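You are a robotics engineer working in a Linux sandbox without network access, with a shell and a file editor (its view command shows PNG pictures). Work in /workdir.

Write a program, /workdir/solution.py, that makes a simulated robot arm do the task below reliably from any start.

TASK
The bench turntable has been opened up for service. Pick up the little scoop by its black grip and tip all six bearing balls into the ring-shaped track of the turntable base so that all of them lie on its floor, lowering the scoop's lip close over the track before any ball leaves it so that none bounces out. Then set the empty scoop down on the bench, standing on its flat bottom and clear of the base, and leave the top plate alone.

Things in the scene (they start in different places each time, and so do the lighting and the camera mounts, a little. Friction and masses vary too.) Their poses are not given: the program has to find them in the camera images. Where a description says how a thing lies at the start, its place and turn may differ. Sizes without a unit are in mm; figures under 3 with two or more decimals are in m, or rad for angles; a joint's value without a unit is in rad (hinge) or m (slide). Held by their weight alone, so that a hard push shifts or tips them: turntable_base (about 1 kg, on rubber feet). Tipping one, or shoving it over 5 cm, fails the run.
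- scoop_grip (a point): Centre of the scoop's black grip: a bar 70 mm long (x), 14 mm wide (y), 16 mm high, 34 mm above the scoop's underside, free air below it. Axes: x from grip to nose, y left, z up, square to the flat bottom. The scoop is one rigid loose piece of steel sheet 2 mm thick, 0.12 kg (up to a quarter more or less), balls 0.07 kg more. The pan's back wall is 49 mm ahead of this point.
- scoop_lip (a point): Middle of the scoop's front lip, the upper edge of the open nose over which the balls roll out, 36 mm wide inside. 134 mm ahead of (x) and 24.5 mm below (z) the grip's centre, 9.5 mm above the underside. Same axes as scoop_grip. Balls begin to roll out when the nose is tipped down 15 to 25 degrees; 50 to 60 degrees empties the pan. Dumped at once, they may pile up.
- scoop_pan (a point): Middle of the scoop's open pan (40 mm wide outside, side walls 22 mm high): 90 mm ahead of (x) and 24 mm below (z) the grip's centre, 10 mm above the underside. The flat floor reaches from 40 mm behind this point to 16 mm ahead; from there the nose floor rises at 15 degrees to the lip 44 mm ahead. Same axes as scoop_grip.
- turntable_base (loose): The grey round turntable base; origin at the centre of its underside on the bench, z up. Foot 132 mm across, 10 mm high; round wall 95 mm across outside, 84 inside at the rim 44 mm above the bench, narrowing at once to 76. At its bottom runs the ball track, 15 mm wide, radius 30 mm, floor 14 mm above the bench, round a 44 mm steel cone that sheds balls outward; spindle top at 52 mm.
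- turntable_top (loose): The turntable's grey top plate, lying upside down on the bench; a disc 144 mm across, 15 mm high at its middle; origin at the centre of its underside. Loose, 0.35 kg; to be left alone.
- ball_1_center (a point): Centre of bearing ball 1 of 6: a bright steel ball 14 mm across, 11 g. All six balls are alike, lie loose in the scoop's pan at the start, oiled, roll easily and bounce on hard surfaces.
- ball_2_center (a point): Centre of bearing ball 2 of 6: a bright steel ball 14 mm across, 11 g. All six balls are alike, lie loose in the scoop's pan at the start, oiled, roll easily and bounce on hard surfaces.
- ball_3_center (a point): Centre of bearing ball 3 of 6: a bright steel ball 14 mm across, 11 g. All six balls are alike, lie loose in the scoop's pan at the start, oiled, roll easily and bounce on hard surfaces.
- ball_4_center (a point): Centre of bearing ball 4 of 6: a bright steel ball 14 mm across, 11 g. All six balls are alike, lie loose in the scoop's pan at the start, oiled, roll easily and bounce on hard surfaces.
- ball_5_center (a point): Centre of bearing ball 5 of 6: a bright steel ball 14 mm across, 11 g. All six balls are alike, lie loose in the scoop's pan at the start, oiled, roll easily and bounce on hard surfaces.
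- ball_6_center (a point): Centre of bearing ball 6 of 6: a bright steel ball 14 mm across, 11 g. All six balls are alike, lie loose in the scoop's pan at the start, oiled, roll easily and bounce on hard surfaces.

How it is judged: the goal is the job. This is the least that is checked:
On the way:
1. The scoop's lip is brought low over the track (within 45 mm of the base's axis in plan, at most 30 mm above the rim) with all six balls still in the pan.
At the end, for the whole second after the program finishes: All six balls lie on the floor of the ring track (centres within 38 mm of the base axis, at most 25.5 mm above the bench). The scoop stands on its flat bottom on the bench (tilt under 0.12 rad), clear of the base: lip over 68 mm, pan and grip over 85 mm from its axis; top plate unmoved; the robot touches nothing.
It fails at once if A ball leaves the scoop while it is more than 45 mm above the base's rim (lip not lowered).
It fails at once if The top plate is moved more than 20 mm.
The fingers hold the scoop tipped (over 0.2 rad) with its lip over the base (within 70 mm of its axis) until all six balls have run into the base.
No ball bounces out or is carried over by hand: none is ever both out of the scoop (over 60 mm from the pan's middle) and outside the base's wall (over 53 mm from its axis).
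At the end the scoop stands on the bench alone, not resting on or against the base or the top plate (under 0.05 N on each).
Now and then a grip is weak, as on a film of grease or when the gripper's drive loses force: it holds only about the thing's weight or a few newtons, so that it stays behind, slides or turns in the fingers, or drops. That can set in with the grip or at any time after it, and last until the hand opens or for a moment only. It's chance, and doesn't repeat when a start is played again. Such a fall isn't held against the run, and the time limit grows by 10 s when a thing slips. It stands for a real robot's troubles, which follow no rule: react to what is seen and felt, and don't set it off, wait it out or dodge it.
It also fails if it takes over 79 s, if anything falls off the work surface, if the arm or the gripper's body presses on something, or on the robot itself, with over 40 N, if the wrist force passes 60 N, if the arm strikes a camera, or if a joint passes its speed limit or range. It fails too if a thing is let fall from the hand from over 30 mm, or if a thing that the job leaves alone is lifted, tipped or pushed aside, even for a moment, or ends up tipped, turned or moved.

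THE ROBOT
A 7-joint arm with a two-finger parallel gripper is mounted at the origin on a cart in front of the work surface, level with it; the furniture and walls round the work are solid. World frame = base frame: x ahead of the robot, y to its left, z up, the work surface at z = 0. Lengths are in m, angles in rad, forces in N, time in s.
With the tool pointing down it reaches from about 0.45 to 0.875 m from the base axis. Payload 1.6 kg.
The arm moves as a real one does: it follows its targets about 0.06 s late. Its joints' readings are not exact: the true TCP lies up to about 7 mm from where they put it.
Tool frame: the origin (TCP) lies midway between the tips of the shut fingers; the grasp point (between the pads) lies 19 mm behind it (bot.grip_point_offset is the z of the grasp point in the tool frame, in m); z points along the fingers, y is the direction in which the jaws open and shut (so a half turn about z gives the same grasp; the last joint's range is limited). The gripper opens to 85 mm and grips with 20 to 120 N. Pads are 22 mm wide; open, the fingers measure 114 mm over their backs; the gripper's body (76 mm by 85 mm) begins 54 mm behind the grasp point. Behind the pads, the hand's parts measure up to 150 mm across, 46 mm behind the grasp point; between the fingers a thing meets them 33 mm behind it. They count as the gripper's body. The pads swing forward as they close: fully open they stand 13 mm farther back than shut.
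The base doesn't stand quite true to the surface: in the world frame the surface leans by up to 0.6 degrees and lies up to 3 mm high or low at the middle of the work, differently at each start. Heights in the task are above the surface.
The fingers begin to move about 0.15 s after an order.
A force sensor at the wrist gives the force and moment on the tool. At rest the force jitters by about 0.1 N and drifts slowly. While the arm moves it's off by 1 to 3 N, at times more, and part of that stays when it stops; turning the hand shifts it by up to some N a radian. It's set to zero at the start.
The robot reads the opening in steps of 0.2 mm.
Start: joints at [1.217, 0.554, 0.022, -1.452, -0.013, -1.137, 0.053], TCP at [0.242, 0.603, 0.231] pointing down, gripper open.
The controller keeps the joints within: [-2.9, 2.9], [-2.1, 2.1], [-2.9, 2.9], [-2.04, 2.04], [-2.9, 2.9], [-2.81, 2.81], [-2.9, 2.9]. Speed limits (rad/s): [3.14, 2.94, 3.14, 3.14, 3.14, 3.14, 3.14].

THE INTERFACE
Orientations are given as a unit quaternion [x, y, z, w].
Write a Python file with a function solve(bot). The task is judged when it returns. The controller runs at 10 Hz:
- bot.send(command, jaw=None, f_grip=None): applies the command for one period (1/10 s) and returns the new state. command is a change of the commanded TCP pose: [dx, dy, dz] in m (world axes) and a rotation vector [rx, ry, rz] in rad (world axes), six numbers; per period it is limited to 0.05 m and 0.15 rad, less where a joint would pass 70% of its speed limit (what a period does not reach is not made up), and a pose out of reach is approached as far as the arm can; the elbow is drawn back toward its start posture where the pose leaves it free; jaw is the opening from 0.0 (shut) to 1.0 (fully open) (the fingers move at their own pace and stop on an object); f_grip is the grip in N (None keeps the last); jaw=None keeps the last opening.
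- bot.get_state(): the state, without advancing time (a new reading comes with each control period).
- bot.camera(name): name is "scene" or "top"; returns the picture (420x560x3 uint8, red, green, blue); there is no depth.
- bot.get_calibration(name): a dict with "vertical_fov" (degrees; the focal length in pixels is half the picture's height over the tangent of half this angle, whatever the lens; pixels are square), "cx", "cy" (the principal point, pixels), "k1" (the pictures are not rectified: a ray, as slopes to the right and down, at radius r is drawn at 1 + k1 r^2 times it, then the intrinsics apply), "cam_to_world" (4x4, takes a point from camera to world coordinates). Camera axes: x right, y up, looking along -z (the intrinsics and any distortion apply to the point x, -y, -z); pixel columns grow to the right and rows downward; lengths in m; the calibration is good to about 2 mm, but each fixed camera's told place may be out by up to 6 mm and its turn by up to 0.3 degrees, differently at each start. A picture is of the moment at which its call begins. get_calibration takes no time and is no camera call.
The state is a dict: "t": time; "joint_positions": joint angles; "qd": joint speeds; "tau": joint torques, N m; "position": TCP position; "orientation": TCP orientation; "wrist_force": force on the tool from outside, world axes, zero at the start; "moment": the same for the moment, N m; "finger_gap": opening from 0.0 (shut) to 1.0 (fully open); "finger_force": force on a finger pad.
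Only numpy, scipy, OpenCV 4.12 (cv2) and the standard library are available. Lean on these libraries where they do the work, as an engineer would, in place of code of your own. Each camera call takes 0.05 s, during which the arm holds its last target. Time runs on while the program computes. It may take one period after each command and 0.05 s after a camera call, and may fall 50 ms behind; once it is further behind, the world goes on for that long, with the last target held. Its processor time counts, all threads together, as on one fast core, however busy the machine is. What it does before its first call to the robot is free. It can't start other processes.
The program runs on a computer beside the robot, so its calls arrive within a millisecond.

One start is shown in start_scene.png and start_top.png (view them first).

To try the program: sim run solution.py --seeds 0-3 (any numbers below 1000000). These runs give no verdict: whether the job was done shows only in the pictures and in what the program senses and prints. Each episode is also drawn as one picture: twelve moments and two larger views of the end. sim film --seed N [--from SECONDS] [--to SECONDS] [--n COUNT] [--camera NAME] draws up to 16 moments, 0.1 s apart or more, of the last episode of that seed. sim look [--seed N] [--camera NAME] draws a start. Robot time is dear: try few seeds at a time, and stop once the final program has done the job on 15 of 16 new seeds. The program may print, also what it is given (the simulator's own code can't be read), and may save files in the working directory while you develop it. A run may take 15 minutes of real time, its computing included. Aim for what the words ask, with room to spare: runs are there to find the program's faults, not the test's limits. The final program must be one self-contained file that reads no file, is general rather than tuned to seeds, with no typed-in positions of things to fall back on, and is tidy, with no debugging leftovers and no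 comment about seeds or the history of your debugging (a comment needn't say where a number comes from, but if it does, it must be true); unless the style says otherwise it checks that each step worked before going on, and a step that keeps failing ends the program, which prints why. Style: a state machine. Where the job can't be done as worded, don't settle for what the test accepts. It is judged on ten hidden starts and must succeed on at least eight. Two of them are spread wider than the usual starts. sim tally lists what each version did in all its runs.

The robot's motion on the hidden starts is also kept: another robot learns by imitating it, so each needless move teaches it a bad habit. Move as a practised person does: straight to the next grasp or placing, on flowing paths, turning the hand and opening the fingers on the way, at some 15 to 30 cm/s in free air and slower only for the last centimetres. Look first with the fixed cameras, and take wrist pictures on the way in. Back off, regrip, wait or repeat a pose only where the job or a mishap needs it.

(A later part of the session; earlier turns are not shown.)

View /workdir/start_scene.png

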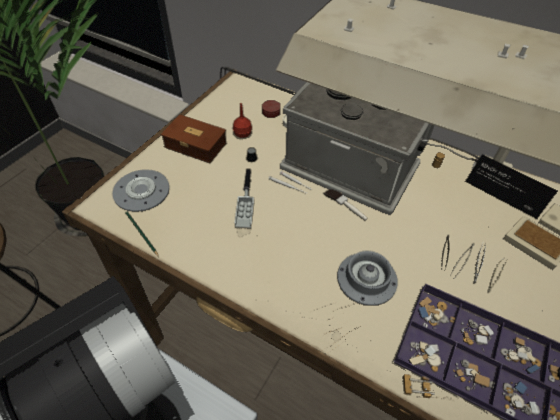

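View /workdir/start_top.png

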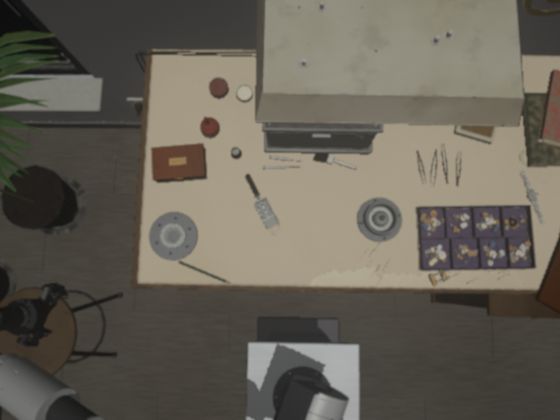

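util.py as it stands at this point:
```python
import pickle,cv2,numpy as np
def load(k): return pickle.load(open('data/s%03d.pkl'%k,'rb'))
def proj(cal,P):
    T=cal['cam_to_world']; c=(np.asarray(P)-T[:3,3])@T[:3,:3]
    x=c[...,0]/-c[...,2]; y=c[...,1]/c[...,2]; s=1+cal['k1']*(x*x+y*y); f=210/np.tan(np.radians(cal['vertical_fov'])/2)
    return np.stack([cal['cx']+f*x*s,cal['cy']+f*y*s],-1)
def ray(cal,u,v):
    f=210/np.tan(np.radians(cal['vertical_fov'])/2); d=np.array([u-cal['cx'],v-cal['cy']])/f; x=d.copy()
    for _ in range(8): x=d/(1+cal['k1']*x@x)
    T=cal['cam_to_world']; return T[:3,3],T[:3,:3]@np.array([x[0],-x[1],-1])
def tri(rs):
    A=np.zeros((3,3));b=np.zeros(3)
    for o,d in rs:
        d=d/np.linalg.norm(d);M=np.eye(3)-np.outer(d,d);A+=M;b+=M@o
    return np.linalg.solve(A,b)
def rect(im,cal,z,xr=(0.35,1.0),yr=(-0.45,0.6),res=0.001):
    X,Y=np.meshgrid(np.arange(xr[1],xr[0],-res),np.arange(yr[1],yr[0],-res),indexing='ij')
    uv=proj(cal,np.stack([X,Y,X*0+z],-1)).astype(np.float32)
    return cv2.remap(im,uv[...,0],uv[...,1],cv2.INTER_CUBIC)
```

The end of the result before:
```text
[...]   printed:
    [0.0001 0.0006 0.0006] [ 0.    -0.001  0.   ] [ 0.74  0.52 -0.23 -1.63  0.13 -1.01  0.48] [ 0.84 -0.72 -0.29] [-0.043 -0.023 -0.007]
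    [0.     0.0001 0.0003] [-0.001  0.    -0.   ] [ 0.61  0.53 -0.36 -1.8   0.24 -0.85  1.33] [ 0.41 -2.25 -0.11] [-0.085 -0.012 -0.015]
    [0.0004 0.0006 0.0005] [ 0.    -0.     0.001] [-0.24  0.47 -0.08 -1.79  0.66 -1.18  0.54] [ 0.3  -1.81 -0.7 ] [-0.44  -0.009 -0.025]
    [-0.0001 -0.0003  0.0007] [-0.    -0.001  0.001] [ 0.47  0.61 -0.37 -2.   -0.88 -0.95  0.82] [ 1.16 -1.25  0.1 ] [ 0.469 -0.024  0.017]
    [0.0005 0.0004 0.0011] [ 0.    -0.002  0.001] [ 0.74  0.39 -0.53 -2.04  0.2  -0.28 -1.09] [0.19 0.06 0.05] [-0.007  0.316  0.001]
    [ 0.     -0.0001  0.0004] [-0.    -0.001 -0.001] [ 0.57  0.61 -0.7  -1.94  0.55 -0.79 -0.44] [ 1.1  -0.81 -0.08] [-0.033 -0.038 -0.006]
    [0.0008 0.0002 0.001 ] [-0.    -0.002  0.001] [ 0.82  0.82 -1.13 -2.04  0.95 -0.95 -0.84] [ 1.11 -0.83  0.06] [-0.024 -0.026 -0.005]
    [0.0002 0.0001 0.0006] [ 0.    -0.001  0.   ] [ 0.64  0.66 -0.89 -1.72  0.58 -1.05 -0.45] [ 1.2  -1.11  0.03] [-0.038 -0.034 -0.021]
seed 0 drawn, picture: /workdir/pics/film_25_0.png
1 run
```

```bash
cd /workdir; cat > fitkin.py <<'E'
import numpy as np,pickle
from scipy.spatial.transform import Rotation as Rot
from scipy.optimize import least_squares
np.set_printoptions(precision=4,suppress=True,linewidth=200)
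L=pickle.load(open('data/kin.pkl','rb'))
Q=np.array([s['joint_positions'] for _,_,s in L]);P=np.array([s['position'] for _,_,s in L]);RR=Rot.from_quat([s['orientation'] for _,_,s in L])
import itertools
def rots(sg):
    R=Rot.identity(len(Q));out=[]
    for i,a in enumerate('zyzyzyz'):
        R=R*Rot.from_euler(a,(sg[i]*Q[:,i])[:,None]);out.append(R)
    return out
best=[]
for sg in itertools.product((1,-1),repeat=7):
    E=rots(sg)[-1].inv()*RR; best.append(((E*E.mean().inv()).magnitude().mean(),sg,E.mean().as_rotvec()))
best.sort(key=lambda b:b[0]);print(best[:3])
Rs=rots(best[0][1])
A=np.concatenate([np.tile(np.eye(3)[:,2:],(len(Q),1,1))]+[Rs[i].as_matrix()[:,:,c] for i,c in ((1,[0,2]),(2,[0,1]),(3,[0,2]),(4,[0,1]),(5,[0,2]),(6,[0,1]),(0,[0,1]))],2).reshape(-1,15)
x=np.linalg.lstsq(A,P.ravel(),rcond=None)[0];print(x,np.abs(A@x-P.ravel()).max())
C=np.array([p for p,_,_ in L]);
for i in range(0,26): print(C[i]-P[i],C[i]-C[max(i-1,0)],Q[i])
E
python3 fitkin.py
```

View /workdir/pics/film_25_0.png

```text
[(np.float64(7.041937714431974e-16), (1, 1, 1, -1, 1, -1, 1), array([ 0.    , -0.    ,  3.1414])), (np.float64(0.46065856617795875), (1, 1, 1, 1, -1, -1, -1), array([ 3.0532, -0.1771, -0.6324])), (np.float64(0.5363288677295301), (1, -1, 1, 1, 1, 1, 1), array([ 0.1027, -0.3607,  3.119 ]))]
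[ 0.281  -0.      0.5116  0.     -0.0644 -0.      0.4172 -0.     -0.0459  0.      0.3085  0.     -0.     -0.      0.0827] 1.5543122344752192e-15
[0. 0. 0.] [0. 0. 0.] [ 1.2172  0.5544  0.0225 -1.4515 -0.0129 -1.1366  0.0528]
[ 0.0017 -0.0021 -0.0002] [ 0.0019 -0.0022 -0.0002] [ 1.2172  0.5543  0.0222 -1.4517 -0.0129 -1.1364  0.0542]
[ 0.0045 -0.0052 -0.0002] [ 0.0054 -0.0063 -0.0006] [ 1.2145  0.5519  0.0174 -1.4579 -0.0095 -1.1321  0.0608]
[ 0.0056 -0.0063 -0.0004] [ 0.0084 -0.0099 -0.001 ] [ 1.2068  0.5456  0.0058 -1.472  -0.0031 -1.1248  0.0732]
[ 0.0063 -0.0074 -0.001 ] [ 0.0112 -0.0131 -0.0013] [ 1.1951  0.5368 -0.0101 -1.4902  0.0055 -1.1148  0.0906]
[ 0.0071 -0.0085 -0.0015] [ 0.0135 -0.0158 -0.0016] [ 1.1801  0.5272 -0.0289 -1.5114  0.016  -1.103   0.112 ]
[ 0.0078 -0.0094 -0.0017] [ 0.0154 -0.0181 -0.0018] [ 1.1618  0.5177 -0.0502 -1.534   0.0277 -1.0902  0.1364]
[ 0.0085 -0.0102 -0.0018] [ 0.017  -0.0199 -0.002 ] [ 1.1402  0.5089 -0.0734 -1.5567  0.0402 -1.0771  0.163 ]
[ 0.009  -0.0109 -0.0019] [ 0.0181 -0.0213 -0.0022] [ 1.1154  0.5014 -0.0976 -1.5781  0.0532 -1.0643  0.1909]
[ 0.0093 -0.0113 -0.0019] [ 0.0189 -0.0222 -0.0023] [ 1.0875  0.4957 -0.1221 -1.5972  0.0664 -1.0523  0.2195]
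[ 0.0095 -0.0114 -0.0019] [ 0.0193 -0.0227 -0.0023] [ 1.0568  0.4922 -0.1463 -1.6132  0.0794 -1.0416  0.248 ]
[ 0.0095 -0.0113 -0.0019] [ 0.0193 -0.0227 -0.0023] [ 1.0236  0.4909 -0.1694 -1.6256  0.0922 -1.0324  0.2762]
[ 0.0092 -0.011  -0.0024] [ 0.0189 -0.0222 -0.0023] [ 0.9887  0.4911 -0.1908 -1.6341  0.1044 -1.025   0.3036]
[ 0.0087 -0.0104 -0.0031] [ 0.0181 -0.0213 -0.0022] [ 0.9527  0.4932 -0.21   -1.6387  0.1158 -1.0192  0.3301]
[ 0.008  -0.0095 -0.003 ] [ 0.017  -0.0199 -0.002 ] [ 0.9168  0.4981 -0.2265 -1.6399  0.1263 -1.0151  0.3553]
[ 0.0078 -0.0078 -0.0022] [ 0.0154 -0.0181 -0.0018] [ 0.8819  0.5046 -0.24   -1.6398  0.1354 -1.0125  0.3791]
[ 0.007  -0.0061 -0.0017] [ 0.0135 -0.0158 -0.0016] [ 0.8491  0.5115 -0.2502 -1.6368  0.1429 -1.0111  0.4012]
[ 0.0057 -0.0047 -0.0016] [ 0.0112 -0.0131 -0.0013] [ 0.8198  0.5181 -0.2569 -1.6318  0.1483 -1.0106  0.4209]
[ 0.0041 -0.0035 -0.0012] [ 0.0084 -0.0099 -0.001 ] [ 0.7953  0.5242 -0.2597 -1.6262  0.1515 -1.0105  0.4377]
[ 0.0023 -0.0017 -0.0008] [ 0.0054 -0.0063 -0.0006] [ 0.7765  0.5284 -0.2598 -1.6223  0.1524 -1.0105  0.4511]
[ 0.0004  0.0005 -0.0005] [ 0.0019 -0.0022 -0.0002] [ 0.764   0.5297 -0.2571 -1.6208  0.1523 -1.0103  0.4601]
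[-0.0004  0.0004  0.0001] [0. 0. 0.] [ 0.7576  0.5295 -0.2488 -1.6208  0.1475 -1.0097  0.4656]
[-0.0004 -0.0009 -0.0002] [0. 0. 0.] [ 0.7536  0.5275 -0.24   -1.6214  0.1421 -1.0089  0.4696]
[-0.0001 -0.0009 -0.0004] [0. 0. 0.] [ 0.7491  0.5248 -0.2325 -1.6235  0.1369 -1.0083  0.4734]
[-0.0001 -0.0006 -0.0006] [0. 0. 0.] [ 0.7442  0.5224 -0.2255 -1.6255  0.1321 -1.0076  0.477 ]
[-0.0001 -0.0012 -0.0008] [ 0.     -0.0011 -0.0004] [ 0.7395  0.5205 -0.2194 -1.6278  0.1284 -1.0063  0.4835]
```

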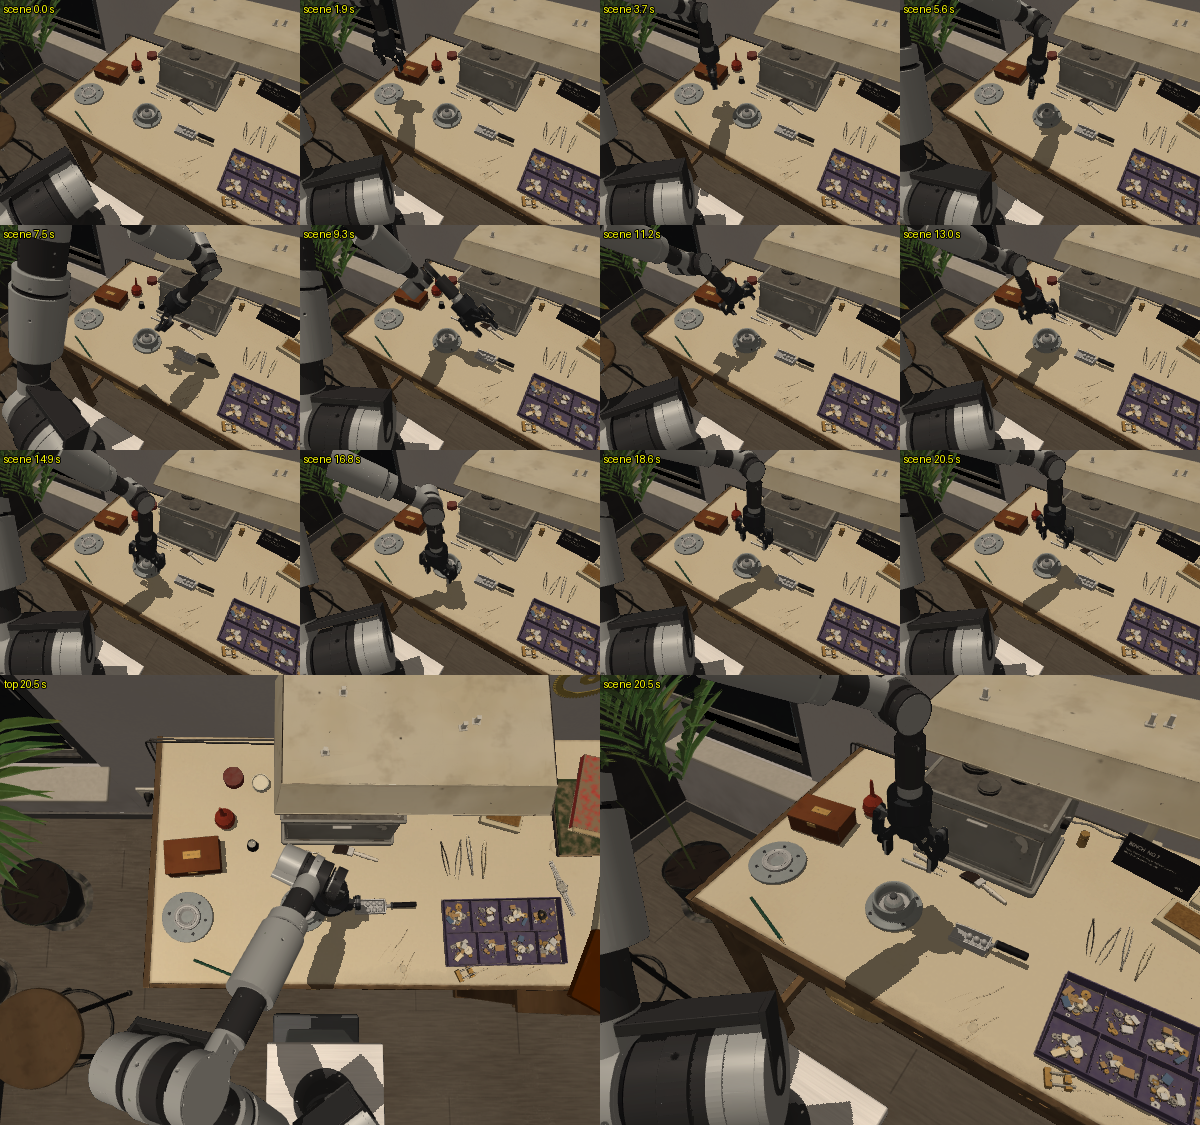

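```bash
cd /workdir; cat > solution.py <<'E'
"""Pour six bearing balls from a scoop into the track of a turntable base."""
import cv2
import numpy as np
from scipy.interpolate import PchipInterpolator
from scipy.spatial.transform import Rotation as Rot

cv2.setNumThreads(1)

# ---------------------------------------------------------------- shapes
# A pose is a pair (rotation matrix, position). The scoop's origin is the grip's centre.


def ring(radius, z, n=40):
    a = np.linspace(0, 2 * np.pi, n, endpoint=False)
    return np.c_[radius * np.cos(a), radius * np.sin(a), np.full(n, z)]


def extrude(profile, ys):
    return np.array([(x, y, z) for x, z in profile for y in ys])


GRIP_HEIGHT = 0.034
LIP = np.array([0.134, 0.0, -0.0245])
GRIP = np.array([(x, y, z * 8 / 7) for y, z, _ in ring(0.007, 0, 12) for x in (-0.035, 0.035)])
PAN_FLOOR = [(0.048, -0.034), (0.106, -0.034), (0.134, -0.0265), (0.134, -0.0245)]
PAN_WALL = PAN_FLOOR + [(0.134, -0.012), (0.048, -0.012)]
PAN = [extrude(PAN_FLOOR + [(0.048, -0.012)], (-0.02, 0.02)),
       extrude(PAN_WALL, (-0.02, -0.018)), extrude(PAN_WALL, (0.018, 0.02))]
FOOT_RADIUS, WALL_RADIUS, RIM_HEIGHT, PLATE_RADIUS = 0.066, 0.0475, 0.044, 0.072
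BASE = [np.vstack([ring(FOOT_RADIUS, 0.001), ring(FOOT_RADIUS, 0.010)]),
        np.vstack([ring(WALL_RADIUS, 0.010), ring(WALL_RADIUS, RIM_HEIGHT)])]

# What the cameras look for: (convex pieces, picture channel, least step across the outline).
BASE_LOOK = [(BASE, "steel", 0.02)]
PAN_LOOK = [(PAN, "steel", 0.02)]
SCOOP_LOOK = PAN_LOOK + [([GRIP], "dark", 0.3)]

# ---------------------------------------------------------------- settings
PERIOD = 0.1
HOLD = np.array([0.014, 0.0, 0.003])   # grasp point in the scoop's frame
JAW_READY = 0.55
GRIP_FORCE = 90.0
LOW_LIFT, HIGH_LIFT = 0.012, 0.080     # of the scoop while it is carried
NOSE_UP = np.radians(-4)               # keeps the balls at the back wall
STAGE_GAP = 0.082                      # lip to base axis at the end of the carry
POUR_GAP = 0.027                       # lip to base axis while pouring
PARK_GAP = 0.092                       # lip to base axis when set down
WRIST_LENGTH = 0.29                    # grasp point to wrist joint
WRIST_NEAREST = 0.47                   # radius inside which the elbow runs out of bend
WRIST_FARTHEST = 0.58                  # x beyond which the wrist nears the furniture
LAST_JOINT_ROOM = 2.2

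# The plan-view grid that covers the bench within the arm's reach.
CELL = 0.003
MAP_X = np.arange(0.27, 0.82, CELL)
MAP_Y = np.arange(-0.52, 0.52, CELL)
MAP_XY = np.stack(np.meshgrid(MAP_X, MAP_Y, indexing="ij"), -1)


# ---------------------------------------------------------------- geometry
def wrap(angle):
    return (angle + np.pi) % (2 * np.pi) - np.pi


def heading(yaw):
    return np.stack([np.cos(yaw), np.sin(yaw)], -1)


def attitude(yaw, tip=0.0):
    """The scoop's rotation; a positive tip lowers the nose."""
    return Rot.from_euler("ZY", [yaw, tip]).as_matrix()


def yaw_of(R):
    return np.arctan2(R[1, 1], R[0, 1]) - np.pi / 2


def ease(u):
    """Smooth rise from 0 to 1 as u goes from 0 to 1."""
    return 0.5 - 0.5 * np.cos(np.pi * np.clip(u, 0, 1))


def ticks(duration):
    """The share of a move that is done at the end of each control period."""
    n = max(1, int(np.ceil(duration / PERIOD)))
    return np.arange(1, n + 1) / n


# ---------------------------------------------------------------- vision
class Camera:
    """A fixed camera and the channels of its latest picture."""

    def __init__(self, name, calibration):
        to_world = np.array(calibration["cam_to_world"])
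        self.name, self.axes, self.place = name, to_world[:3, :3], to_world[:3, 3]
        self.centre = np.array([calibration["cx"], calibration["cy"]])
        self.focal = 210 / np.tan(np.radians(calibration["vertical_fov"]) / 2)
        self.k1 = calibration["k1"]
        self.bench_colour = None

    def project(self, points):
        local = (points - self.place) @ self.axes
        slope = local[..., :2] / local[..., 2:] * (-1, 1)
        bulge = 1 + self.k1 * (slope ** 2).sum(-1, keepdims=True)
        return self.centre + self.focal * slope * bulge

    def sample(self, image, points):
        return cv2.remap(image, self.project(points).astype(np.float32), None, cv2.INTER_LINEAR)

    def plan_view(self, image, z):
        return self.sample(image, np.dstack([MAP_XY, np.full(MAP_XY.shape[:2], z)]))

    def see(self, picture):
        """Steel is bluer than the bench in any light, while a shadow is only darker."""
        picture = picture.astype(np.float32)
        if self.bench_colour is None:
            middle = self.plan_view(picture, 0.0)[30:-40, 70:-70]
            self.bench_colour = np.median(middle.reshape(-1, 3), axis=0)
        red, green, blue = cv2.split(picture / self.bench_colour)
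        self.light = (red + green + blue) / 3
        self.steel = blue - (red + green) / 2
        self.dark = np.clip((0.7 - self.light) / 0.4, 0, 1)


def outline(cam, pieces, spacing=2.0):
    """Points on the silhouette of a union of convex pieces, and its outward normals in pixels."""
    corners = [cam.project(piece).astype(np.float32) for piece in pieces]
    hulls = [cv2.convexHull(px, returnPoints=False)[:, 0] for px in corners]
    polygons = [px[hull] for px, hull in zip(corners, hulls)]
    points, normals = [], []
    for piece, hull, polygon in zip(pieces, hulls, polygons):
        edge = np.roll(polygon, -1, 0) - polygon
        length = np.linalg.norm(edge, axis=1)
        ends = np.cumsum(length)
        along = np.arange(spacing / 2, ends[-1], spacing)
        k = np.searchsorted(ends, along)
        left = ((ends[k] - along) / length[k])[:, None]
        normal = edge[k, ::-1] * (1, -1) / length[k, None]
        beyond = polygon[k] + (1 - left) * edge[k] + 0.7 * normal
        free = np.array([all(cv2.pointPolygonTest(other, tuple(px), False) < 0 for other in polygons)
                         for px in beyond])
        points.append((piece[hull[k]] * left + piece[np.roll(hull, -1)[k]] * (1 - left))[free])
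        normals.append(normal[free])
    return np.vstack(points), np.vstack(normals)


def edge_offsets(image, px, normal, reach):
    """How far out along each normal the image falls most steeply, and by how much it falls."""
    steps = np.arange(-reach - 1, reach + 1.01, 0.25)
    at = px[:, None] + steps[:, None] * normal[:, None]
    profile = cv2.remap(image, at.astype(np.float32), None, cv2.INTER_LINEAR)
    drop = profile[:, :-8] - profile[:, 8:]
    strength = drop.max(1)
    near_best = abs(np.arange(drop.shape[1]) - drop.argmax(1)[:, None]) <= 6
    weight = np.clip(drop - 0.6 * strength[:, None], 0, None) * near_best + 1e-9
    return weight @ steps[4:-4] / weight.sum(1), strength


def freedom(*columns):
    """The ways a fit may move: each column is a shift and a turn of its likely size."""
    return np.array(columns, float).T


SLIDE = freedom((0.02, 0, 0, 0, 0, 0), (0, 0.02, 0, 0, 0, 0))
SLIDE_TURN = np.c_[SLIDE, (0, 0, 0, 0, 0, 0.2)]


def fit_outline(cams, look, pose, free, reaches=(5, 4, 3, 2, 1.5)):
    """Move a pose until its silhouette lies on the pictures' edges; also gives the share that does."""
    R, p = pose
    total = np.zeros(free.shape[1])
    for reach in reaches:
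        rows, misses, seen = [], [], []
        for cam in cams:
            for pieces, channel, least in look:
                points, normal = outline(cam, [piece @ R.T + p for piece in pieces])
                px = cam.project(points)
                miss, strength = edge_offsets(getattr(cam, channel), px, normal, reach)
                motion = free[:3].T[:, None] + np.cross(free[3:].T[:, None], points - p)
                rows.append(100 * ((cam.project(points + motion / 100) - px) * normal).sum(-1).T)
                misses.append(miss)
                seen.append(strength > least)
        J, miss, seen = np.vstack(rows), np.concatenate(misses), np.concatenate(seen)
        step, weight = np.zeros_like(total), seen * 1.0
        for _ in range(4):
            step = np.linalg.solve(J.T * weight @ J + np.eye(len(total)), J.T * weight @ miss - total)
            weight = seen / (1 + ((miss - J @ step) / (0.5 * reach)) ** 2)
        total += step
        R, p = Rot.from_rotvec(free[3:] @ step).as_matrix() @ R, p + free[:3] @ step
    return (R, p), np.mean(seen & (abs(miss - J @ step) < 1.0))


def contrast(image, inside, around):
    kernel = inside / inside.sum() - around / around.sum()
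    return cv2.filter2D(image, -1, kernel.astype(np.float32))


def peaks(score, count, apart):
    score = score.copy()
    for _ in range(count):
        cell = np.unravel_index(score.argmax(), score.shape)
        yield cell
        score[np.linalg.norm(MAP_XY - MAP_XY[cell], axis=-1) < apart] = -np.inf


def find_base(top):
    """Of the steel discs seen from above, the one whose outline is the base's."""
    steel = np.clip(top.plan_view(top.steel, 0.008) / 0.06, 0, 1)
    u = np.arange(-30, 31) * CELL
    r = np.hypot(u[:, None], u)
    score = contrast(steel, r < FOOT_RADIUS, (r > PLATE_RADIUS) & (r < 0.088))
    fits = [fit_outline([top], BASE_LOOK, (np.eye(3), np.r_[MAP_XY[cell], 0]), SLIDE, (4, 2, 1.5))
            for cell in peaks(score, 3, 0.11)]
    return max(fits, key=lambda fit: fit[1])


def find_scoop(top):
    """A dark bar in line with a steel pan, seen from above."""
    steel = np.clip(top.plan_view(top.steel, 0.015) / 0.06, 0, 1) * (1 - top.plan_view(top.dark, 0.015) ** 4)
    dark = top.plan_view(top.dark, GRIP_HEIGHT)
    u = np.arange(-16, 17) * CELL
    yaws = np.radians(np.arange(0, 180, 10))
    scores = np.zeros((2, len(yaws)) + dark.shape, np.float32)
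    for k, (c, s) in enumerate(heading(yaws)):
        a, b = abs(c * u[:, None] + s * u), abs(c * u - s * u[:, None])
        pan = contrast(steel, (a < 0.040) & (b < 0.019), (a < 0.040) & (b > 0.024) & (b < 0.033))
        grip = contrast(dark, (a < 0.033) & (b < 0.006), (a < 0.033) & (b > 0.012) & (b < 0.021))
        for side, cells in enumerate((-0.091 / CELL, 0.091 / CELL)):
            shift = np.float32([[1, 0, cells * s], [0, 1, cells * c]])
            scores[side, k] = grip * cv2.warpAffine(pan, shift, pan.shape[::-1]).clip(0)
    scores = scores.reshape((-1,) + dark.shape)
    yaws = np.r_[yaws, yaws + np.pi]
    guesses = [(attitude(yaws[scores[:, i, j].argmax()]), np.r_[MAP_XY[i, j], GRIP_HEIGHT])
               for i, j in peaks(scores.max(0), 3, 0.04)]
    fits = [fit_outline([top], SCOOP_LOOK, guess, SLIDE_TURN, (4, 3, 2, 1.5)) for guess in guesses]
    return max(fits, key=lambda fit: fit[1])


class Bench:
    """How much bare bench there is round each place, the scoop itself not counted."""

    def __init__(self, top, scoop):
        steel, light = top.plan_view(top.steel, 0.0), top.plan_view(top.light, 0.0)
        taken = ((abs(steel) > 0.045) | (light < 0.42)).astype(np.uint8)
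        taken = cv2.morphologyEx(taken, cv2.MORPH_OPEN, np.ones((2, 2), np.uint8))
        R, p = scoop
        covered = np.zeros(top.light.shape, np.float32)
        for piece in (GRIP, np.vstack(PAN)):
            cv2.fillConvexPoly(covered, cv2.convexHull(np.int32(top.project(piece @ R.T + p).round())), 1)
        taken[top.plan_view(cv2.dilate(covered, np.ones((5, 5))), 0.0) > 0] = 0
        taken[[0, -1]] = taken[:, [0, -1]] = 1
        self.room = cv2.distanceTransform(1 - taken, cv2.DIST_L2, 5) * CELL

    def clearance(self, grip_xy, yaw):
        """Gaps round a row of discs that covers the scoop and the shut fingers, along the last axis."""
        along = np.array([-0.025, 0.0, 0.020, 0.060, 0.080, 0.100, 0.120])
        radius = np.array([0.012, 0.020, 0.020, 0.023, 0.022, 0.022, 0.024])
        xy = grip_xy[..., None, :] + along[:, None] * heading(yaw)[..., None, :]
        cell = np.clip(np.rint((xy - MAP_XY[0, 0]) / CELL).astype(int), 0, np.array(self.room.shape) - 1)
        return self.room[cell[..., 0], cell[..., 1]] - radius


# ---------------------------------------------------------------- planning
def last_joint(xy, tool_yaw):
    """The last joint's angle, roughly, with the tool pointing down."""
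    return wrap(np.arctan2(xy[..., 1], xy[..., 0]) - tool_yaw)


def strain(wrist_xy):
    """How far wrist places lie outside the comfortable band."""
    return ((WRIST_NEAREST - np.linalg.norm(wrist_xy, axis=-1)).clip(0)
            + 3 * (wrist_xy[..., 0] - WRIST_FARTHEST).clip(0))


class Carry:
    """The cheapest of a family of curves from where the scoop stands to the base's side.

    The scoop skims the bench where there is room, so that it has no way to fall.
    """

    MIDDLE = 0.06   # the point on the scoop's axis that follows the curve

    def __init__(self, bench, scoop, base_xy, flips):
        self.yaw0 = yaw_of(scoop[0])
        self.start = scoop[1][:2] + self.MIDDLE * heading(self.yaw0)
        self.base_xy = base_xy
        options = np.stack(np.meshgrid(np.radians(np.arange(-260, 261, 10)), np.arange(-4, 5) * 0.035,
                                       (-0.7, 0.0, 0.7), indexing="ij"), -1).reshape(-1, 3)
        turn = options[:, 0]
        grip, yaw = self.curve(options.T[..., None], np.linspace(0, 1, 25))
        hand = grip + HOLD[0] * heading(yaw)
        gaps = bench.clearance(grip, yaw)
        wanted = np.minimum(0.014, gaps[:, :1] - 0.004)
        wanted = wanted + (0.008 - wanted).clip(0) * np.linspace(0, 1, 25)[:, None]
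        blocked = (gaps < wanted).any((1, 2))
        wrist = base_xy + np.linspace(-0.15, 0.17, 9)[:, None] * heading(yaw[:, -1:])
        travel = np.maximum(*(np.linalg.norm(np.diff(path, axis=1), axis=-1).sum(1)
                              for path in (hand, grip + LIP[0] * heading(yaw))))
        duration = 0.7 + np.maximum(travel / 0.22, abs(turn) / 1.3 * (1 + 0.3 * abs(options[:, 2])))
        cost = (duration + 8 * blocked + 2 * abs(options[:, 1]) + 0.2 * abs(options[:, 2])
                + 30 * (0.02 - gaps[:, 4:-2].min((1, 2))).clip(0)
                + 40 * strain(wrist).max(1) + 25 * strain(hand).max(1))
        swing = np.unwrap(last_joint(hand, yaw), axis=1)
        swing = swing - swing[:, :1]
        twist = np.array([abs(last_joint(hand[0, 0], self.yaw0 + flip) + swing).max(1) for flip in flips])
        cost = cost + 10 * (twist - LAST_JOINT_ROOM).clip(0) + 0.15 * twist
        k, best = np.unravel_index(cost.argmin(), cost.shape)
        self.flip, self.option, self.duration = flips[k], options[best], duration[best]
        self.lift = HIGH_LIFT if blocked[best] else LOW_LIFT
        self.yaw = self.yaw0 + turn[best]

    def curve(self, option, u):
        """Grip place and yaw at the share u of the way."""
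        turn, bow, lead = option
        end = self.base_xy - (STAGE_GAP + LIP[0] - self.MIDDLE) * heading(self.yaw0 + turn)
        outward = self.base_xy / np.linalg.norm(self.base_xy)
        yaw = self.yaw0 + turn * (u + lead * u * (1 - u))
        middle = (self.start + (end - self.start) * u[..., None]
                  + outward * (4 * bow * u * (1 - u))[..., None])
        return middle - self.MIDDLE * heading(yaw), yaw

    def poses(self):
        rise = 0.5 if self.lift == LOW_LIFT else 1.0
        start = 0.6 * rise
        for t in ticks(start + self.duration) * (start + self.duration):
            grip, yaw = self.curve(self.option, ease((t - start) / self.duration))
            yield attitude(yaw, NOSE_UP * ease(t / rise)), np.r_[grip, GRIP_HEIGHT + self.lift * ease(t / rise)]


def lip_path(base_xy, keys):
    """Scoop poses through timed keys (time, lip's offset from the axis x, y, lip height, yaw, tip)."""
    keys = np.array(keys, float)
    keys = np.vstack([keys[0], keys, keys[-1]])
    keys[0, 0], keys[-1, 0] = keys[0, 0] - 1, keys[-1, 0] + 1
    curve = PchipInterpolator(keys[:, 0], keys[:, 1:])
    for x, y, z, yaw, tip in curve(ticks(keys[-2, 0]) * keys[-2, 0]):
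        R = attitude(yaw, tip)
        yield R, np.r_[base_xy + (x, y), z] - R @ LIP


# ---------------------------------------------------------------- the arm
class Arm:
    """Sends absolute tool poses and keeps track of the controller's target."""

    def __init__(self, bot):
        self.bot = bot
        self.state = bot.get_state()
        self.target = self.pose()

    def pose(self):
        return Rot.from_quat(self.state["orientation"]).as_matrix(), np.array(self.state["position"])

    @staticmethod
    def change(start, end):
        return np.r_[end[1] - start[1], Rot.from_matrix(end[0] @ start[0].T).as_rotvec()]

    def step(self, pose=None, **hand):
        command = self.change(self.target, pose or self.target)
        command /= max(1, np.linalg.norm(command[:3]) / 0.045, np.linalg.norm(command[3:]) / 0.145)
        self.state = self.bot.send(command, **hand)
        # The arm trails by half a command; much more than that is motion the controller dropped.
        dropped = self.change(self.target, self.pose()) - 0.5 * command
        slack = np.repeat((0.002, 0.008), 3) + 0.2 * abs(command)
        made = command + 0.6 * (dropped - dropped.clip(-slack, slack))
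        self.target = Rot.from_rotvec(made[3:]).as_matrix() @ self.target[0], self.target[1] + made[:3]


# ---------------------------------------------------------------- the job
class Failure(Exception):
    pass


class Job:
    """A state machine: each state is a method that returns the next state."""

    def __init__(self, bot):
        self.bot, self.arm = bot, Arm(bot)
        self.cams = self.top, self.scene = [Camera(n, bot.get_calibration(n)) for n in ("top", "scene")]

    def run(self):
        state = self.survey
        while state:
            state = state()

    def look(self):
        for cam in self.cams:
            cam.see(self.bot.camera(cam.name))

    def tool_for(self, scoop):
        R, p = scoop
        return R @ self.tool_in_scoop[0], p + R @ self.tool_in_scoop[1] + self.shift

    def held_pose(self):
        R_tool, p_tool = self.arm.pose()
        R = R_tool @ self.tool_in_scoop[0].T
        return R, p_tool - R @ self.tool_in_scoop[1] - self.shift

    def survey(self):
        self.look()
        base, quality = find_base(self.top)
        other, other_quality = fit_outline([self.scene], BASE_LOOK, base, SLIDE, (9, 7, 5, 3, 2, 1.5))
        mean = (base[1] + other[1]) / 2
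        self.top.place = self.top.place + mean - base[1]
        self.scene.place = self.scene.place + mean - other[1]
        self.base_xy = mean[:2]
        scoop, scoop_quality = find_scoop(self.top)
        self.scoop, q = fit_outline(self.cams, SCOOP_LOOK, scoop, SLIDE_TURN, (3, 2))
        self.bench = Bench(self.top, self.scoop)
        self.carry = Carry(self.bench, self.scoop, self.base_xy, (0, np.pi))
        print("DBG survey", np.round([quality, other_quality, scoop_quality, q], 2), mean.round(4), (other[1]-base[1]).round(4), self.scoop[1].round(4), (self.scoop[1]-scoop[1]).round(4), np.degrees([self.carry.yaw0, self.carry.yaw, self.carry.flip]).round(), self.carry.option.round(2), self.carry.lift, round(self.carry.duration,2))
        return self.reach

    def reach(self):
        R = attitude(self.carry.flip) @ np.diag([1.0, -1, -1])
        self.tool_in_scoop = R, HOLD - R[:, 2] * self.bot.grip_point_offset
        self.shift = np.zeros(3)
        (R0, p0), (R1, p1) = self.arm.target, self.tool_for(self.scoop)
        radii = np.hypot(*p0[:2]), np.hypot(*p1[:2])
        bearings = np.arctan2(p0[1], p0[0]), np.arctan2(p1[1], p1[0])
        yaw0, yaw1 = (np.arctan2(R[1, 0], R[0, 0]) for R in (R0, R1))
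        turn = bearings[1] - bearings[0] - last_joint(p1, yaw1) + last_joint(p0, yaw0)
        across = 0.5 + max(np.linalg.norm(p1[:2] - p0[:2]) / 0.33, abs(turn) / 1.2)
        total = across + 0.7
        for t in ticks(total) * total:
            u = ease(t / across)
            xy = np.interp(u, (0, 1), radii) * heading(np.interp(u, (0, 1), bearings))
            z = p1[2] + (p0[2] - p1[2]) * (1 - ease(1 - (total - t) / 1.9))
            self.arm.step((attitude(turn * (u - 1)) @ R1, np.r_[xy, z]), jaw=JAW_READY, f_grip=GRIP_FORCE)
        return self.grasp

    def grasp(self):
        for _ in range(15):
            gap = self.arm.state["finger_gap"]
            self.arm.step(self.tool_for(self.scoop), jaw=0.0)
            if gap < 0.3 and abs(gap - self.arm.state["finger_gap"]) < 0.006:
                break
        return self.transport

    def transport(self):
        for pose in self.carry.poses():
            self.arm.step(self.tool_for(pose))
        return self.aim

    def aim(self):
        self.arm.step()
        self.look()
        held = self.held_pose()
        free = np.c_[SLIDE, (0, 0, 0.001, 0, 0, 0)]
        seen, quality = fit_outline(self.cams, PAN_LOOK, held, free, (7, 5, 3, 2, 1.5))
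        print("DBG aim", (seen[1] - held[1]).round(4), round(quality, 2), [(((s := fit_outline([c], PAN_LOOK, seen, SLIDE, (3, 2, 1.5)))[0][1] - held[1]).round(4), round(s[1], 2)) for c in self.cams])
        self.shift -= seen[1] - held[1]
        return self.pour

    def key_here(self):
        R, p = self.held_pose()
        lip = p + R @ LIP
        return (0, *(lip[:2] - self.base_xy), lip[2], self.carry.yaw + wrap(yaw_of(R) - self.carry.yaw), -np.arcsin(R[2, 0]))

    def key(self, t, gap, height, tip):
        return (t, *(-gap * heading(self.carry.yaw)), height, self.carry.yaw, np.radians(tip))

    def pour(self):
        keys = [self.key_here(), self.key(0.5, 0.068, 0.064, -10), self.key(1.1, POUR_GAP, 0.066, -4),
                self.key(2.0, POUR_GAP, 0.058, 12), self.key(4.2, POUR_GAP, 0.055, 28),
                self.key(5.4, POUR_GAP, 0.054, 55), self.key(5.7, POUR_GAP, 0.054, 55)]
        for pose in lip_path(self.base_xy, keys):
            self.arm.step(self.tool_for(pose))
        return self.park

    def park(self):
        keys = [self.key_here(), self.key(0.7, 0.045, 0.070, 25), self.key(1.4, 0.085, 0.055, 3),
                self.key(2.0, PARK_GAP, 0.016, 0), self.key(2.6, PARK_GAP, 0.006, 0)]
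        for pose in lip_path(self.base_xy, keys):
            self.arm.step(self.tool_for(pose))
        return self.release

    def release(self):
        for _ in range(5):
            self.arm.step(jaw=JAW_READY)
        R, p = self.arm.target
        for u in ticks(0.9):
            self.arm.step((R, p + (0, 0, 0.10 * ease(u))))
        self.look()
        return None


def solve(bot):
    try:
        Job(bot).run()
    except Failure as why:
        print("Stopped:", why)
E
cat > rec.py <<'E'


import pickle as _pk, time as _tm, sys as _sys
class _Rec:
    def __init__(s,b): s.b=b; s.log=[]; s.pics=[]; s.grip_point_offset=b.grip_point_offset; s.cal={n:b.get_calibration(n) for n in('top','scene')}
    def who(s):
        f=_sys._getframe(2);n=[]
        while f and f.f_code.co_name!='run': n.append(f.f_code.co_name); f=f.f_back
        return n[-1]
    def send(s,c,**k):
        st=s.b.send(c,**k); s.log.append((s.who(),np.array(c),k,st)); return st
    def get_state(s): return s.b.get_state()
    def get_calibration(s,n): return s.b.get_calibration(n)
    def camera(s,n):
        im=s.b.camera(n); s.pics.append((s.who(),n,len(s.log),im)); return im
_solve=solve
def solve(bot):
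    r=_Rec(bot)
    try: _solve(r)
    finally:
        for n in('top','scene'): r.pics.append(('end',n,len(r.log),bot.camera(n)))
        fn='/workdir/data/r%d.pkl'%(_tm.time()*100%1e8)
        _pk.dump(dict(log=r.log,pics=r.pics,cal=r.cal),open(fn,'wb')); print('REC',fn)
E
cat > tp.py <<'E'
from util import load
import solution as S, numpy as np, cv2, time
class B:
    grip_point_offset=-0.0187
    def __init__(s,d): s.d=d
    def get_state(s): return s.d['state']
    def camera(s,n): return s.d[n][0]
    def get_calibration(s,n): return s.d[n+'_cal']
T=[]
for k in range(24):
    j=S.Job(B(load(k))); t=time.process_time(); j.survey(); print(k,time.process_time()-t)
    im=cv2.cvtColor(np.uint8(np.where(j.bench.room>0,200,60)),cv2.COLOR_GRAY2BGR)
    g,y=j.carry.curve(j.carry.option,np.linspace(0,1,10))
    for a,b in zip(g,y):
        f=lambda x:tuple(int(v) for v in ((a+x*S.heading(b)-S.MAP_XY[0,0])/S.CELL)[::-1])
        cv2.line(im,f(-.035),f(.134),(0,0,255));cv2.circle(im,f(.12),6,(255,0,0))
    T.append(cv2.putText(im[::-1,::-1].copy(),str(k),(5,20),0,.7,(0,255,0),2))
cv2.imwrite('t.png',np.vstack([np.hstack(T[i*4:i*4+4]) for i in range(6)]))
E
OMP_NUM_THREADS=1 python3 tp.py
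```

View /workdir/t.png

```text
DBG survey [1.   1.   0.97 0.92] [0.525  0.0634 0.    ] [-0.0018  0.0021  0.    ] [ 0.5311 -0.2193  0.034 ] [-0.0014 -0.0012  0.    ] [-269. -269.  180.] [0. 0. 0.] 0.08 1.0
0 0.5710238570000001
DBG survey [1.   1.   0.99 0.97] [ 0.4882 -0.1545  0.    ] [ 0.0074 -0.0068  0.    ] [0.51  0.315 0.034] [0.0002 0.0001 0.    ] [ -71. -101.  180.] [-0.52  0.    0.  ] 0.08 1.91
1 0.5281508810000002
DBG survey [1.   1.   0.99 0.83] [0.5028 0.1998 0.    ] [-0.0066  0.0048  0.    ] [ 0.5076 -0.2088  0.034 ] [-0.0021  0.0005  0.    ] [ 70. 100. 180.] [0.52 0.   0.  ] 0.08 1.63
2 0.501971347
DBG survey [1.   1.   0.99 0.93] [ 0.546  -0.1123  0.    ] [0.0001 0.0057 0.    ] [0.4735 0.1478 0.034 ] [-0.     -0.0014  0.    ] [-23. -83.   0.] [-1.05 -0.04  0.  ] 0.08 1.51
3 0.46586484399999994
DBG survey [1.   1.   0.96 0.84] [0.5695 0.2046 0.    ] [0.0044 0.0037 0.    ] [ 0.4262 -0.1299  0.034 ] [ 0.0013 -0.0011  0.    ] [80. 70.  0.] [-0.17  0.    0.  ] 0.012 1.41
4 0.488743795
DBG survey [1.   0.97 0.96 0.92] [ 0.4515 -0.0818  0.    ] [0.0036 0.     0.    ] [0.4967 0.0189 0.034 ] [-0.0018  0.0002  0.    ] [-231. -101.  180.] [ 2.27 -0.04  0.  ] 0.08 2.45
5 0.5260598780000003
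DBG survey [1.   1.   0.98 0.88] [0.4477 0.2125 0.    ] [0.0058 0.0089 0.    ] [ 0.546 -0.099  0.034] [ 0.0001 -0.0016  0.    ] [-108. -238.  180.] [-2.27  0.    0.  ] 0.08 2.45
6 0.45938412799999995
DBG survey [1.   0.95 0.98 0.83] [ 0.4664 -0.157   0.    ] [-0.006   0.0008  0.    ] [0.5227 0.0427 0.034 ] [ 0.0003 -0.0001  0.    ] [ 50. -90.   0.] [-2.44  0.    0.  ] 0.08 2.58
7 0.5203156409999998
DBG survey [1.   1.   0.97 0.81] [0.5463 0.1524 0.    ] [0.0083 0.0026 0.    ] [ 0.3996 -0.2598  0.034 ] [0.0005 0.0006 0.    ] [ 60.  90. 180.] [0.52 0.   0.  ] 0.012 1.8
8 0.5647264410000004
DBG survey [1.   1.   0.93 0.92] [ 0.4702 -0.1614  0.    ] [-0.0073  0.0022  0.    ] [0.5405 0.1501 0.034 ] [-0.0004 -0.0002  0.    ] [-143.  -93.  180.] [0.87 0.   0.  ] 0.08 1.4
9 0.48849027199999995
DBG survey [1.   1.   0.95 0.82] [0.4459 0.0915 0.    ] [0.0062 0.0043 0.    ] [ 0.4911 -0.2559  0.034 ] [-0.0026 -0.0038  0.    ] [-205. -255.  180.] [-0.87  0.    0.  ] 0.08 1.76
10 0.5556883949999998
DBG survey [1.   1.   0.96 0.86] [0.4531 0.2299 0.    ] [-0.0001 -0.0021  0.    ] [ 0.4673 -0.2497  0.034 ] [0.0009 0.0017 0.    ] [-237. -257.  180.] [-0.35  0.    0.  ] 0.08 2.06
11 0.4811755189999998
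DBG survey [1.   1.   0.89 0.75] [ 0.4661 -0.2132  0.    ] [ 0.0034 -0.0053  0.    ] [0.5789 0.0255 0.034 ] [-0.0009  0.0011  0.    ] [-267. -117.  180.] [ 2.62 -0.04  0.  ] 0.08 2.71
12 0.4964106820000005
DBG survey [1.   1.   0.97 0.96] [ 0.4243 -0.1875  0.    ] [-0.0038 -0.0005  0.    ] [0.5644 0.0096 0.034 ] [-0.0009 -0.0001  0.    ] [-222. -112.  180.] [1.92 0.   0.  ] 0.08 2.18
13 0.5584515190000001
DBG survey [1.   1.   0.95 0.92] [ 0.4293 -0.208   0.    ] [ 0.002  -0.0003  0.    ] [0.4284 0.1589 0.034 ] [ 0.0006 -0.0013  0.    ] [ -11. -111.    0.] [-1.75  0.    0.  ] 0.08 2.04
14 0.5180309370000007
DBG survey [1.   0.99 0.99 0.68] [0.4736 0.2311 0.    ] [ 0.0021 -0.0048  0.    ] [ 0.5088 -0.083   0.034 ] [-0.002  -0.0016  0.    ] [-119. -269.  180.] [-2.62  0.    0.  ] 0.012 2.71
15 0.5396326600000005
DBG survey [1.   1.   1.   0.94] [ 0.4951 -0.1708  0.    ] [0.0071 0.0104 0.    ] [0.5088 0.1793 0.034 ] [ 0.0004 -0.0007  0.    ] [-65. -95. 180.] [-0.52  0.    0.  ] 0.08 1.43
16 0.565330393
DBG survey [1.   1.   0.95 0.95] [0.4651 0.1267 0.    ] [0.0087 0.0031 0.    ] [ 0.528  -0.1915  0.034 ] [ 0.0005 -0.0005  0.    ] [-254. -254.  180.] [0. 0. 0.] 0.08 1.2
17 0.5179356520000002
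DBG survey [1.   1.   0.97 0.9 ] [ 0.4611 -0.1957  0.    ] [ 0.0005 -0.0078  0.    ] [0.5149 0.1775 0.034 ] [0.0004 0.0019 0.    ] [-189.  -99.  180.] [1.57 0.   0.  ] 0.08 2.19
18 0.5218124719999988
DBG survey [1.   1.   0.96 0.92] [ 0.5643 -0.0244  0.    ] [-0.0094 -0.0053  0.    ] [0.4842 0.1568 0.034 ] [-0.0014  0.0002  0.    ] [ 79. -91.   0.] [-2.97  0.    0.  ] 0.08 2.98
19 0.5243708439999999
DBG survey [1.   1.   0.96 0.94] [ 0.4112 -0.1375  0.    ] [0.0039 0.0041 0.    ] [0.575  0.1855 0.034 ] [ 0.0003 -0.0003  0.    ] [-142. -112.  180.] [0.52 0.   0.  ] 0.08 1.46
20 0.5352621160000002
DBG survey [1.   1.   0.98 0.81] [0.4415 0.1901 0.    ] [0.0015 0.0012 0.    ] [ 0.4808 -0.0969  0.034 ] [-0.0001 -0.0037  0.    ] [-39. 101.   0.] [2.44 0.04 0.  ] 0.08 2.58
21 0.47544203100000004
DBG survey [1.   0.9  0.97 0.86] [ 0.5259 -0.196   0.    ] [-0.0055  0.0038  0.    ] [0.5679 0.0668 0.034 ] [-0.0014  0.0001  0.    ] [ 81. -79.   0.] [-2.79  0.    0.  ] 0.08 2.85
22 0.5421220529999999
DBG survey [1.   1.   0.96 0.94] [0.5099 0.2124 0.    ] [-0.0007  0.0066  0.    ] [ 0.4779 -0.1477  0.034 ] [ 0.0004 -0.001   0.    ] [-53.  87.   0.] [2.44 0.   0.  ] 0.08 2.58
23 0.5181979310000013
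```

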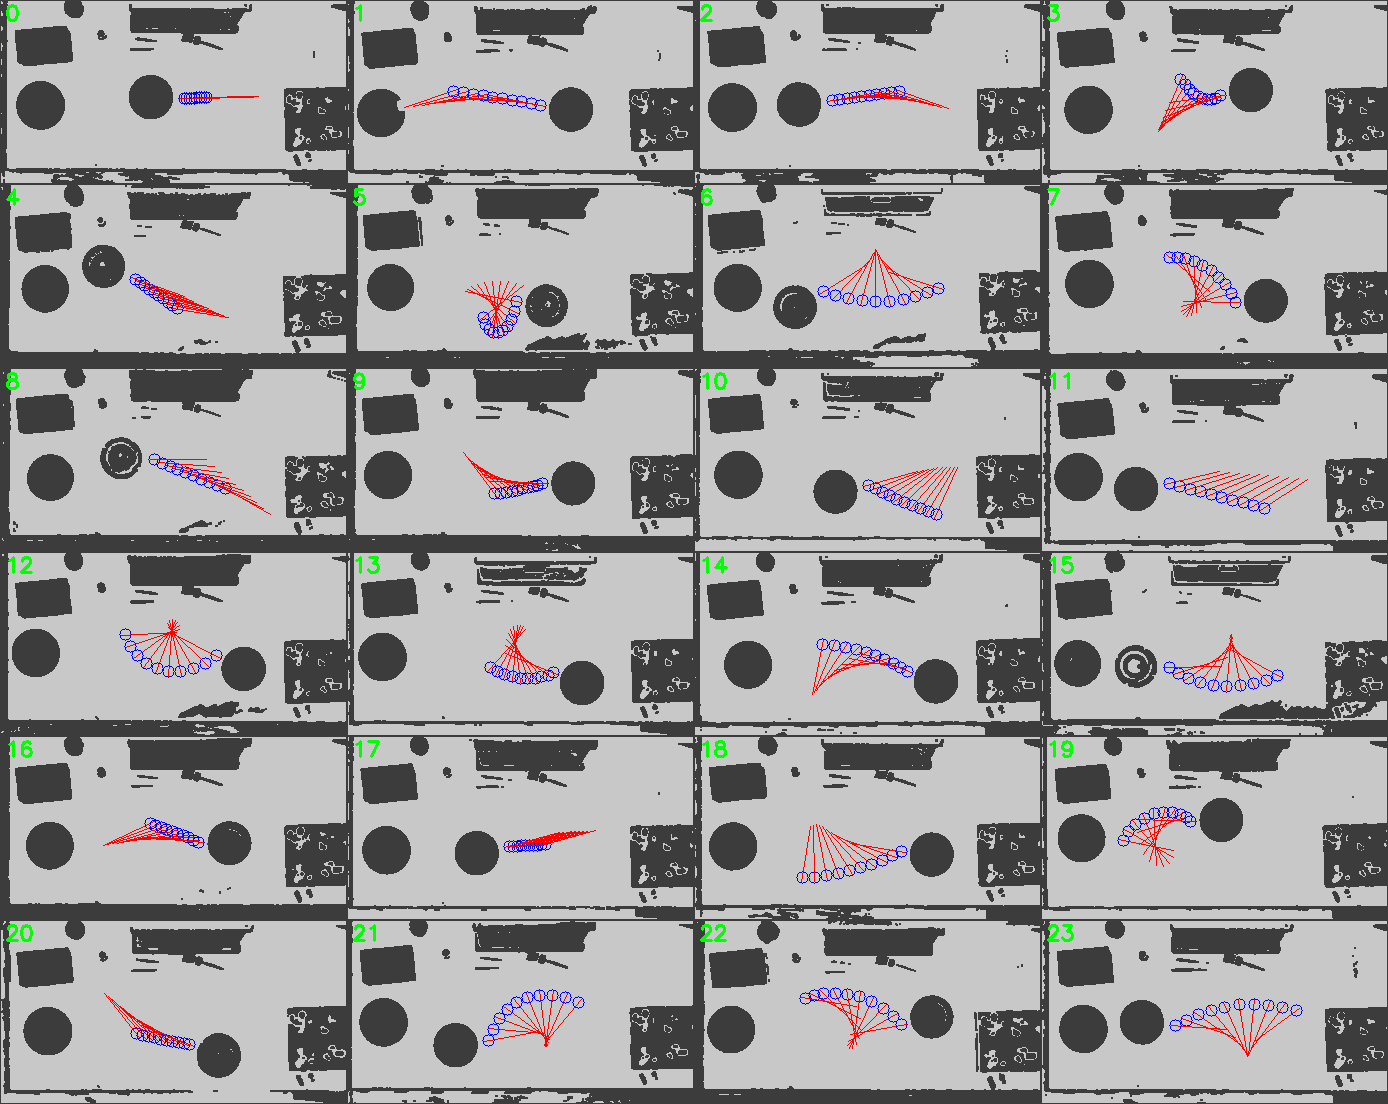

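```bash
cd /workdir; sed -i 's/^STAGE_GAP = 0.082/STAGE_GAP = 0.092/' solution.py; OMP_NUM_THREADS=1 python3 tp.py | grep -c ' 0.012 '; cat > go.sh <<'E'
cat solution.py rec.py > dev.py; sim run dev.py --seeds $1 | tee -a runs.log
E
sh go.sh 0-2
```

```text
24
seed 0: ran (17.29 s, 0.09 s of it while the program computed)
  peaks (forces smoothed over 0.04 s; joint_speed as a share of its limit): {'wrist_N': 17.48, 'joint_speed': 0.31}
  printed:
    DBG survey [1.   1.   0.97 0.93] [0.525  0.0634 0.    ] [-0.0018  0.0021  0.    ] [ 0.5311 -0.2193  0.034 ] [-0.0014 -0.0011  0.    ] [-269. -269.  180.] [0. 0. 0.] 0.012 0.96
    DBG aim [ 0.0012 -0.0007 -0.002 ] 0.87 [(array([ 0.002 , -0.0002, -0.002 ]), np.float64(0.8)), (array([-0.0001, -0.0011, -0.002 ]), np.float64(0.95))]
    REC /workdir/data/r21653362.pkl
seed 1: ran (16.81 s, 0.11 s of it while the program computed)
  peaks (forces smoothed over 0.04 s; joint_speed as a share of its limit): {'wrist_N': 27.7, 'joint_speed': 0.36}
  printed:
    DBG survey [1.   1.   0.99 0.96] [ 0.4882 -0.1545  0.    ] [ 0.0074 -0.0068  0.    ] [0.51  0.315 0.034] [0.0002 0.0002 0.    ] [ -71. -101.  180.] [-0.52  0.    0.  ] 0.012 1.87
    DBG aim [-0.0046 -0.0004 -0.0013] 0.97 [(array([-0.0041, -0.0002, -0.0013]), np.float64(0.99)), (array([-0.005 , -0.0005, -0.0013]), np.float64(0.98))]
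    REC /workdir/data/r21653641.pkl
seed 2: ran (17.83 s, 0.13 s of it while the program computed)
  peaks (forces smoothed over 0.04 s; joint_speed as a share of its limit): {'wrist_N': 36.04, 'joint_speed': 0.29}
  printed:
    DBG survey [1.   1.   0.99 0.83] [0.5028 0.1998 0.    ] [-0.0067  0.0048  0.    ] [ 0.5075 -0.2088  0.034 ] [-0.0021  0.0005  0.    ] [ 70. 100. 180.] [0.52 0.   0.  ] 0.012 1.59
    DBG aim [ 0.0011 -0.0007 -0.0017] 0.65 [(array([ 0.003 ,  0.0002, -0.0017]), np.float64(0.4)), (array([ 0.0004, -0.0017, -0.0017]), np.float64(0.89))]
    REC /workdir/data/r21653928.pkl
seed 0 drawn, picture: /workdir/pics/film_28_0.png
seed 1 drawn, picture: /workdir/pics/film_28_1.png
seed 2 drawn, picture: /workdir/pics/film_28_2.png
3 run
```

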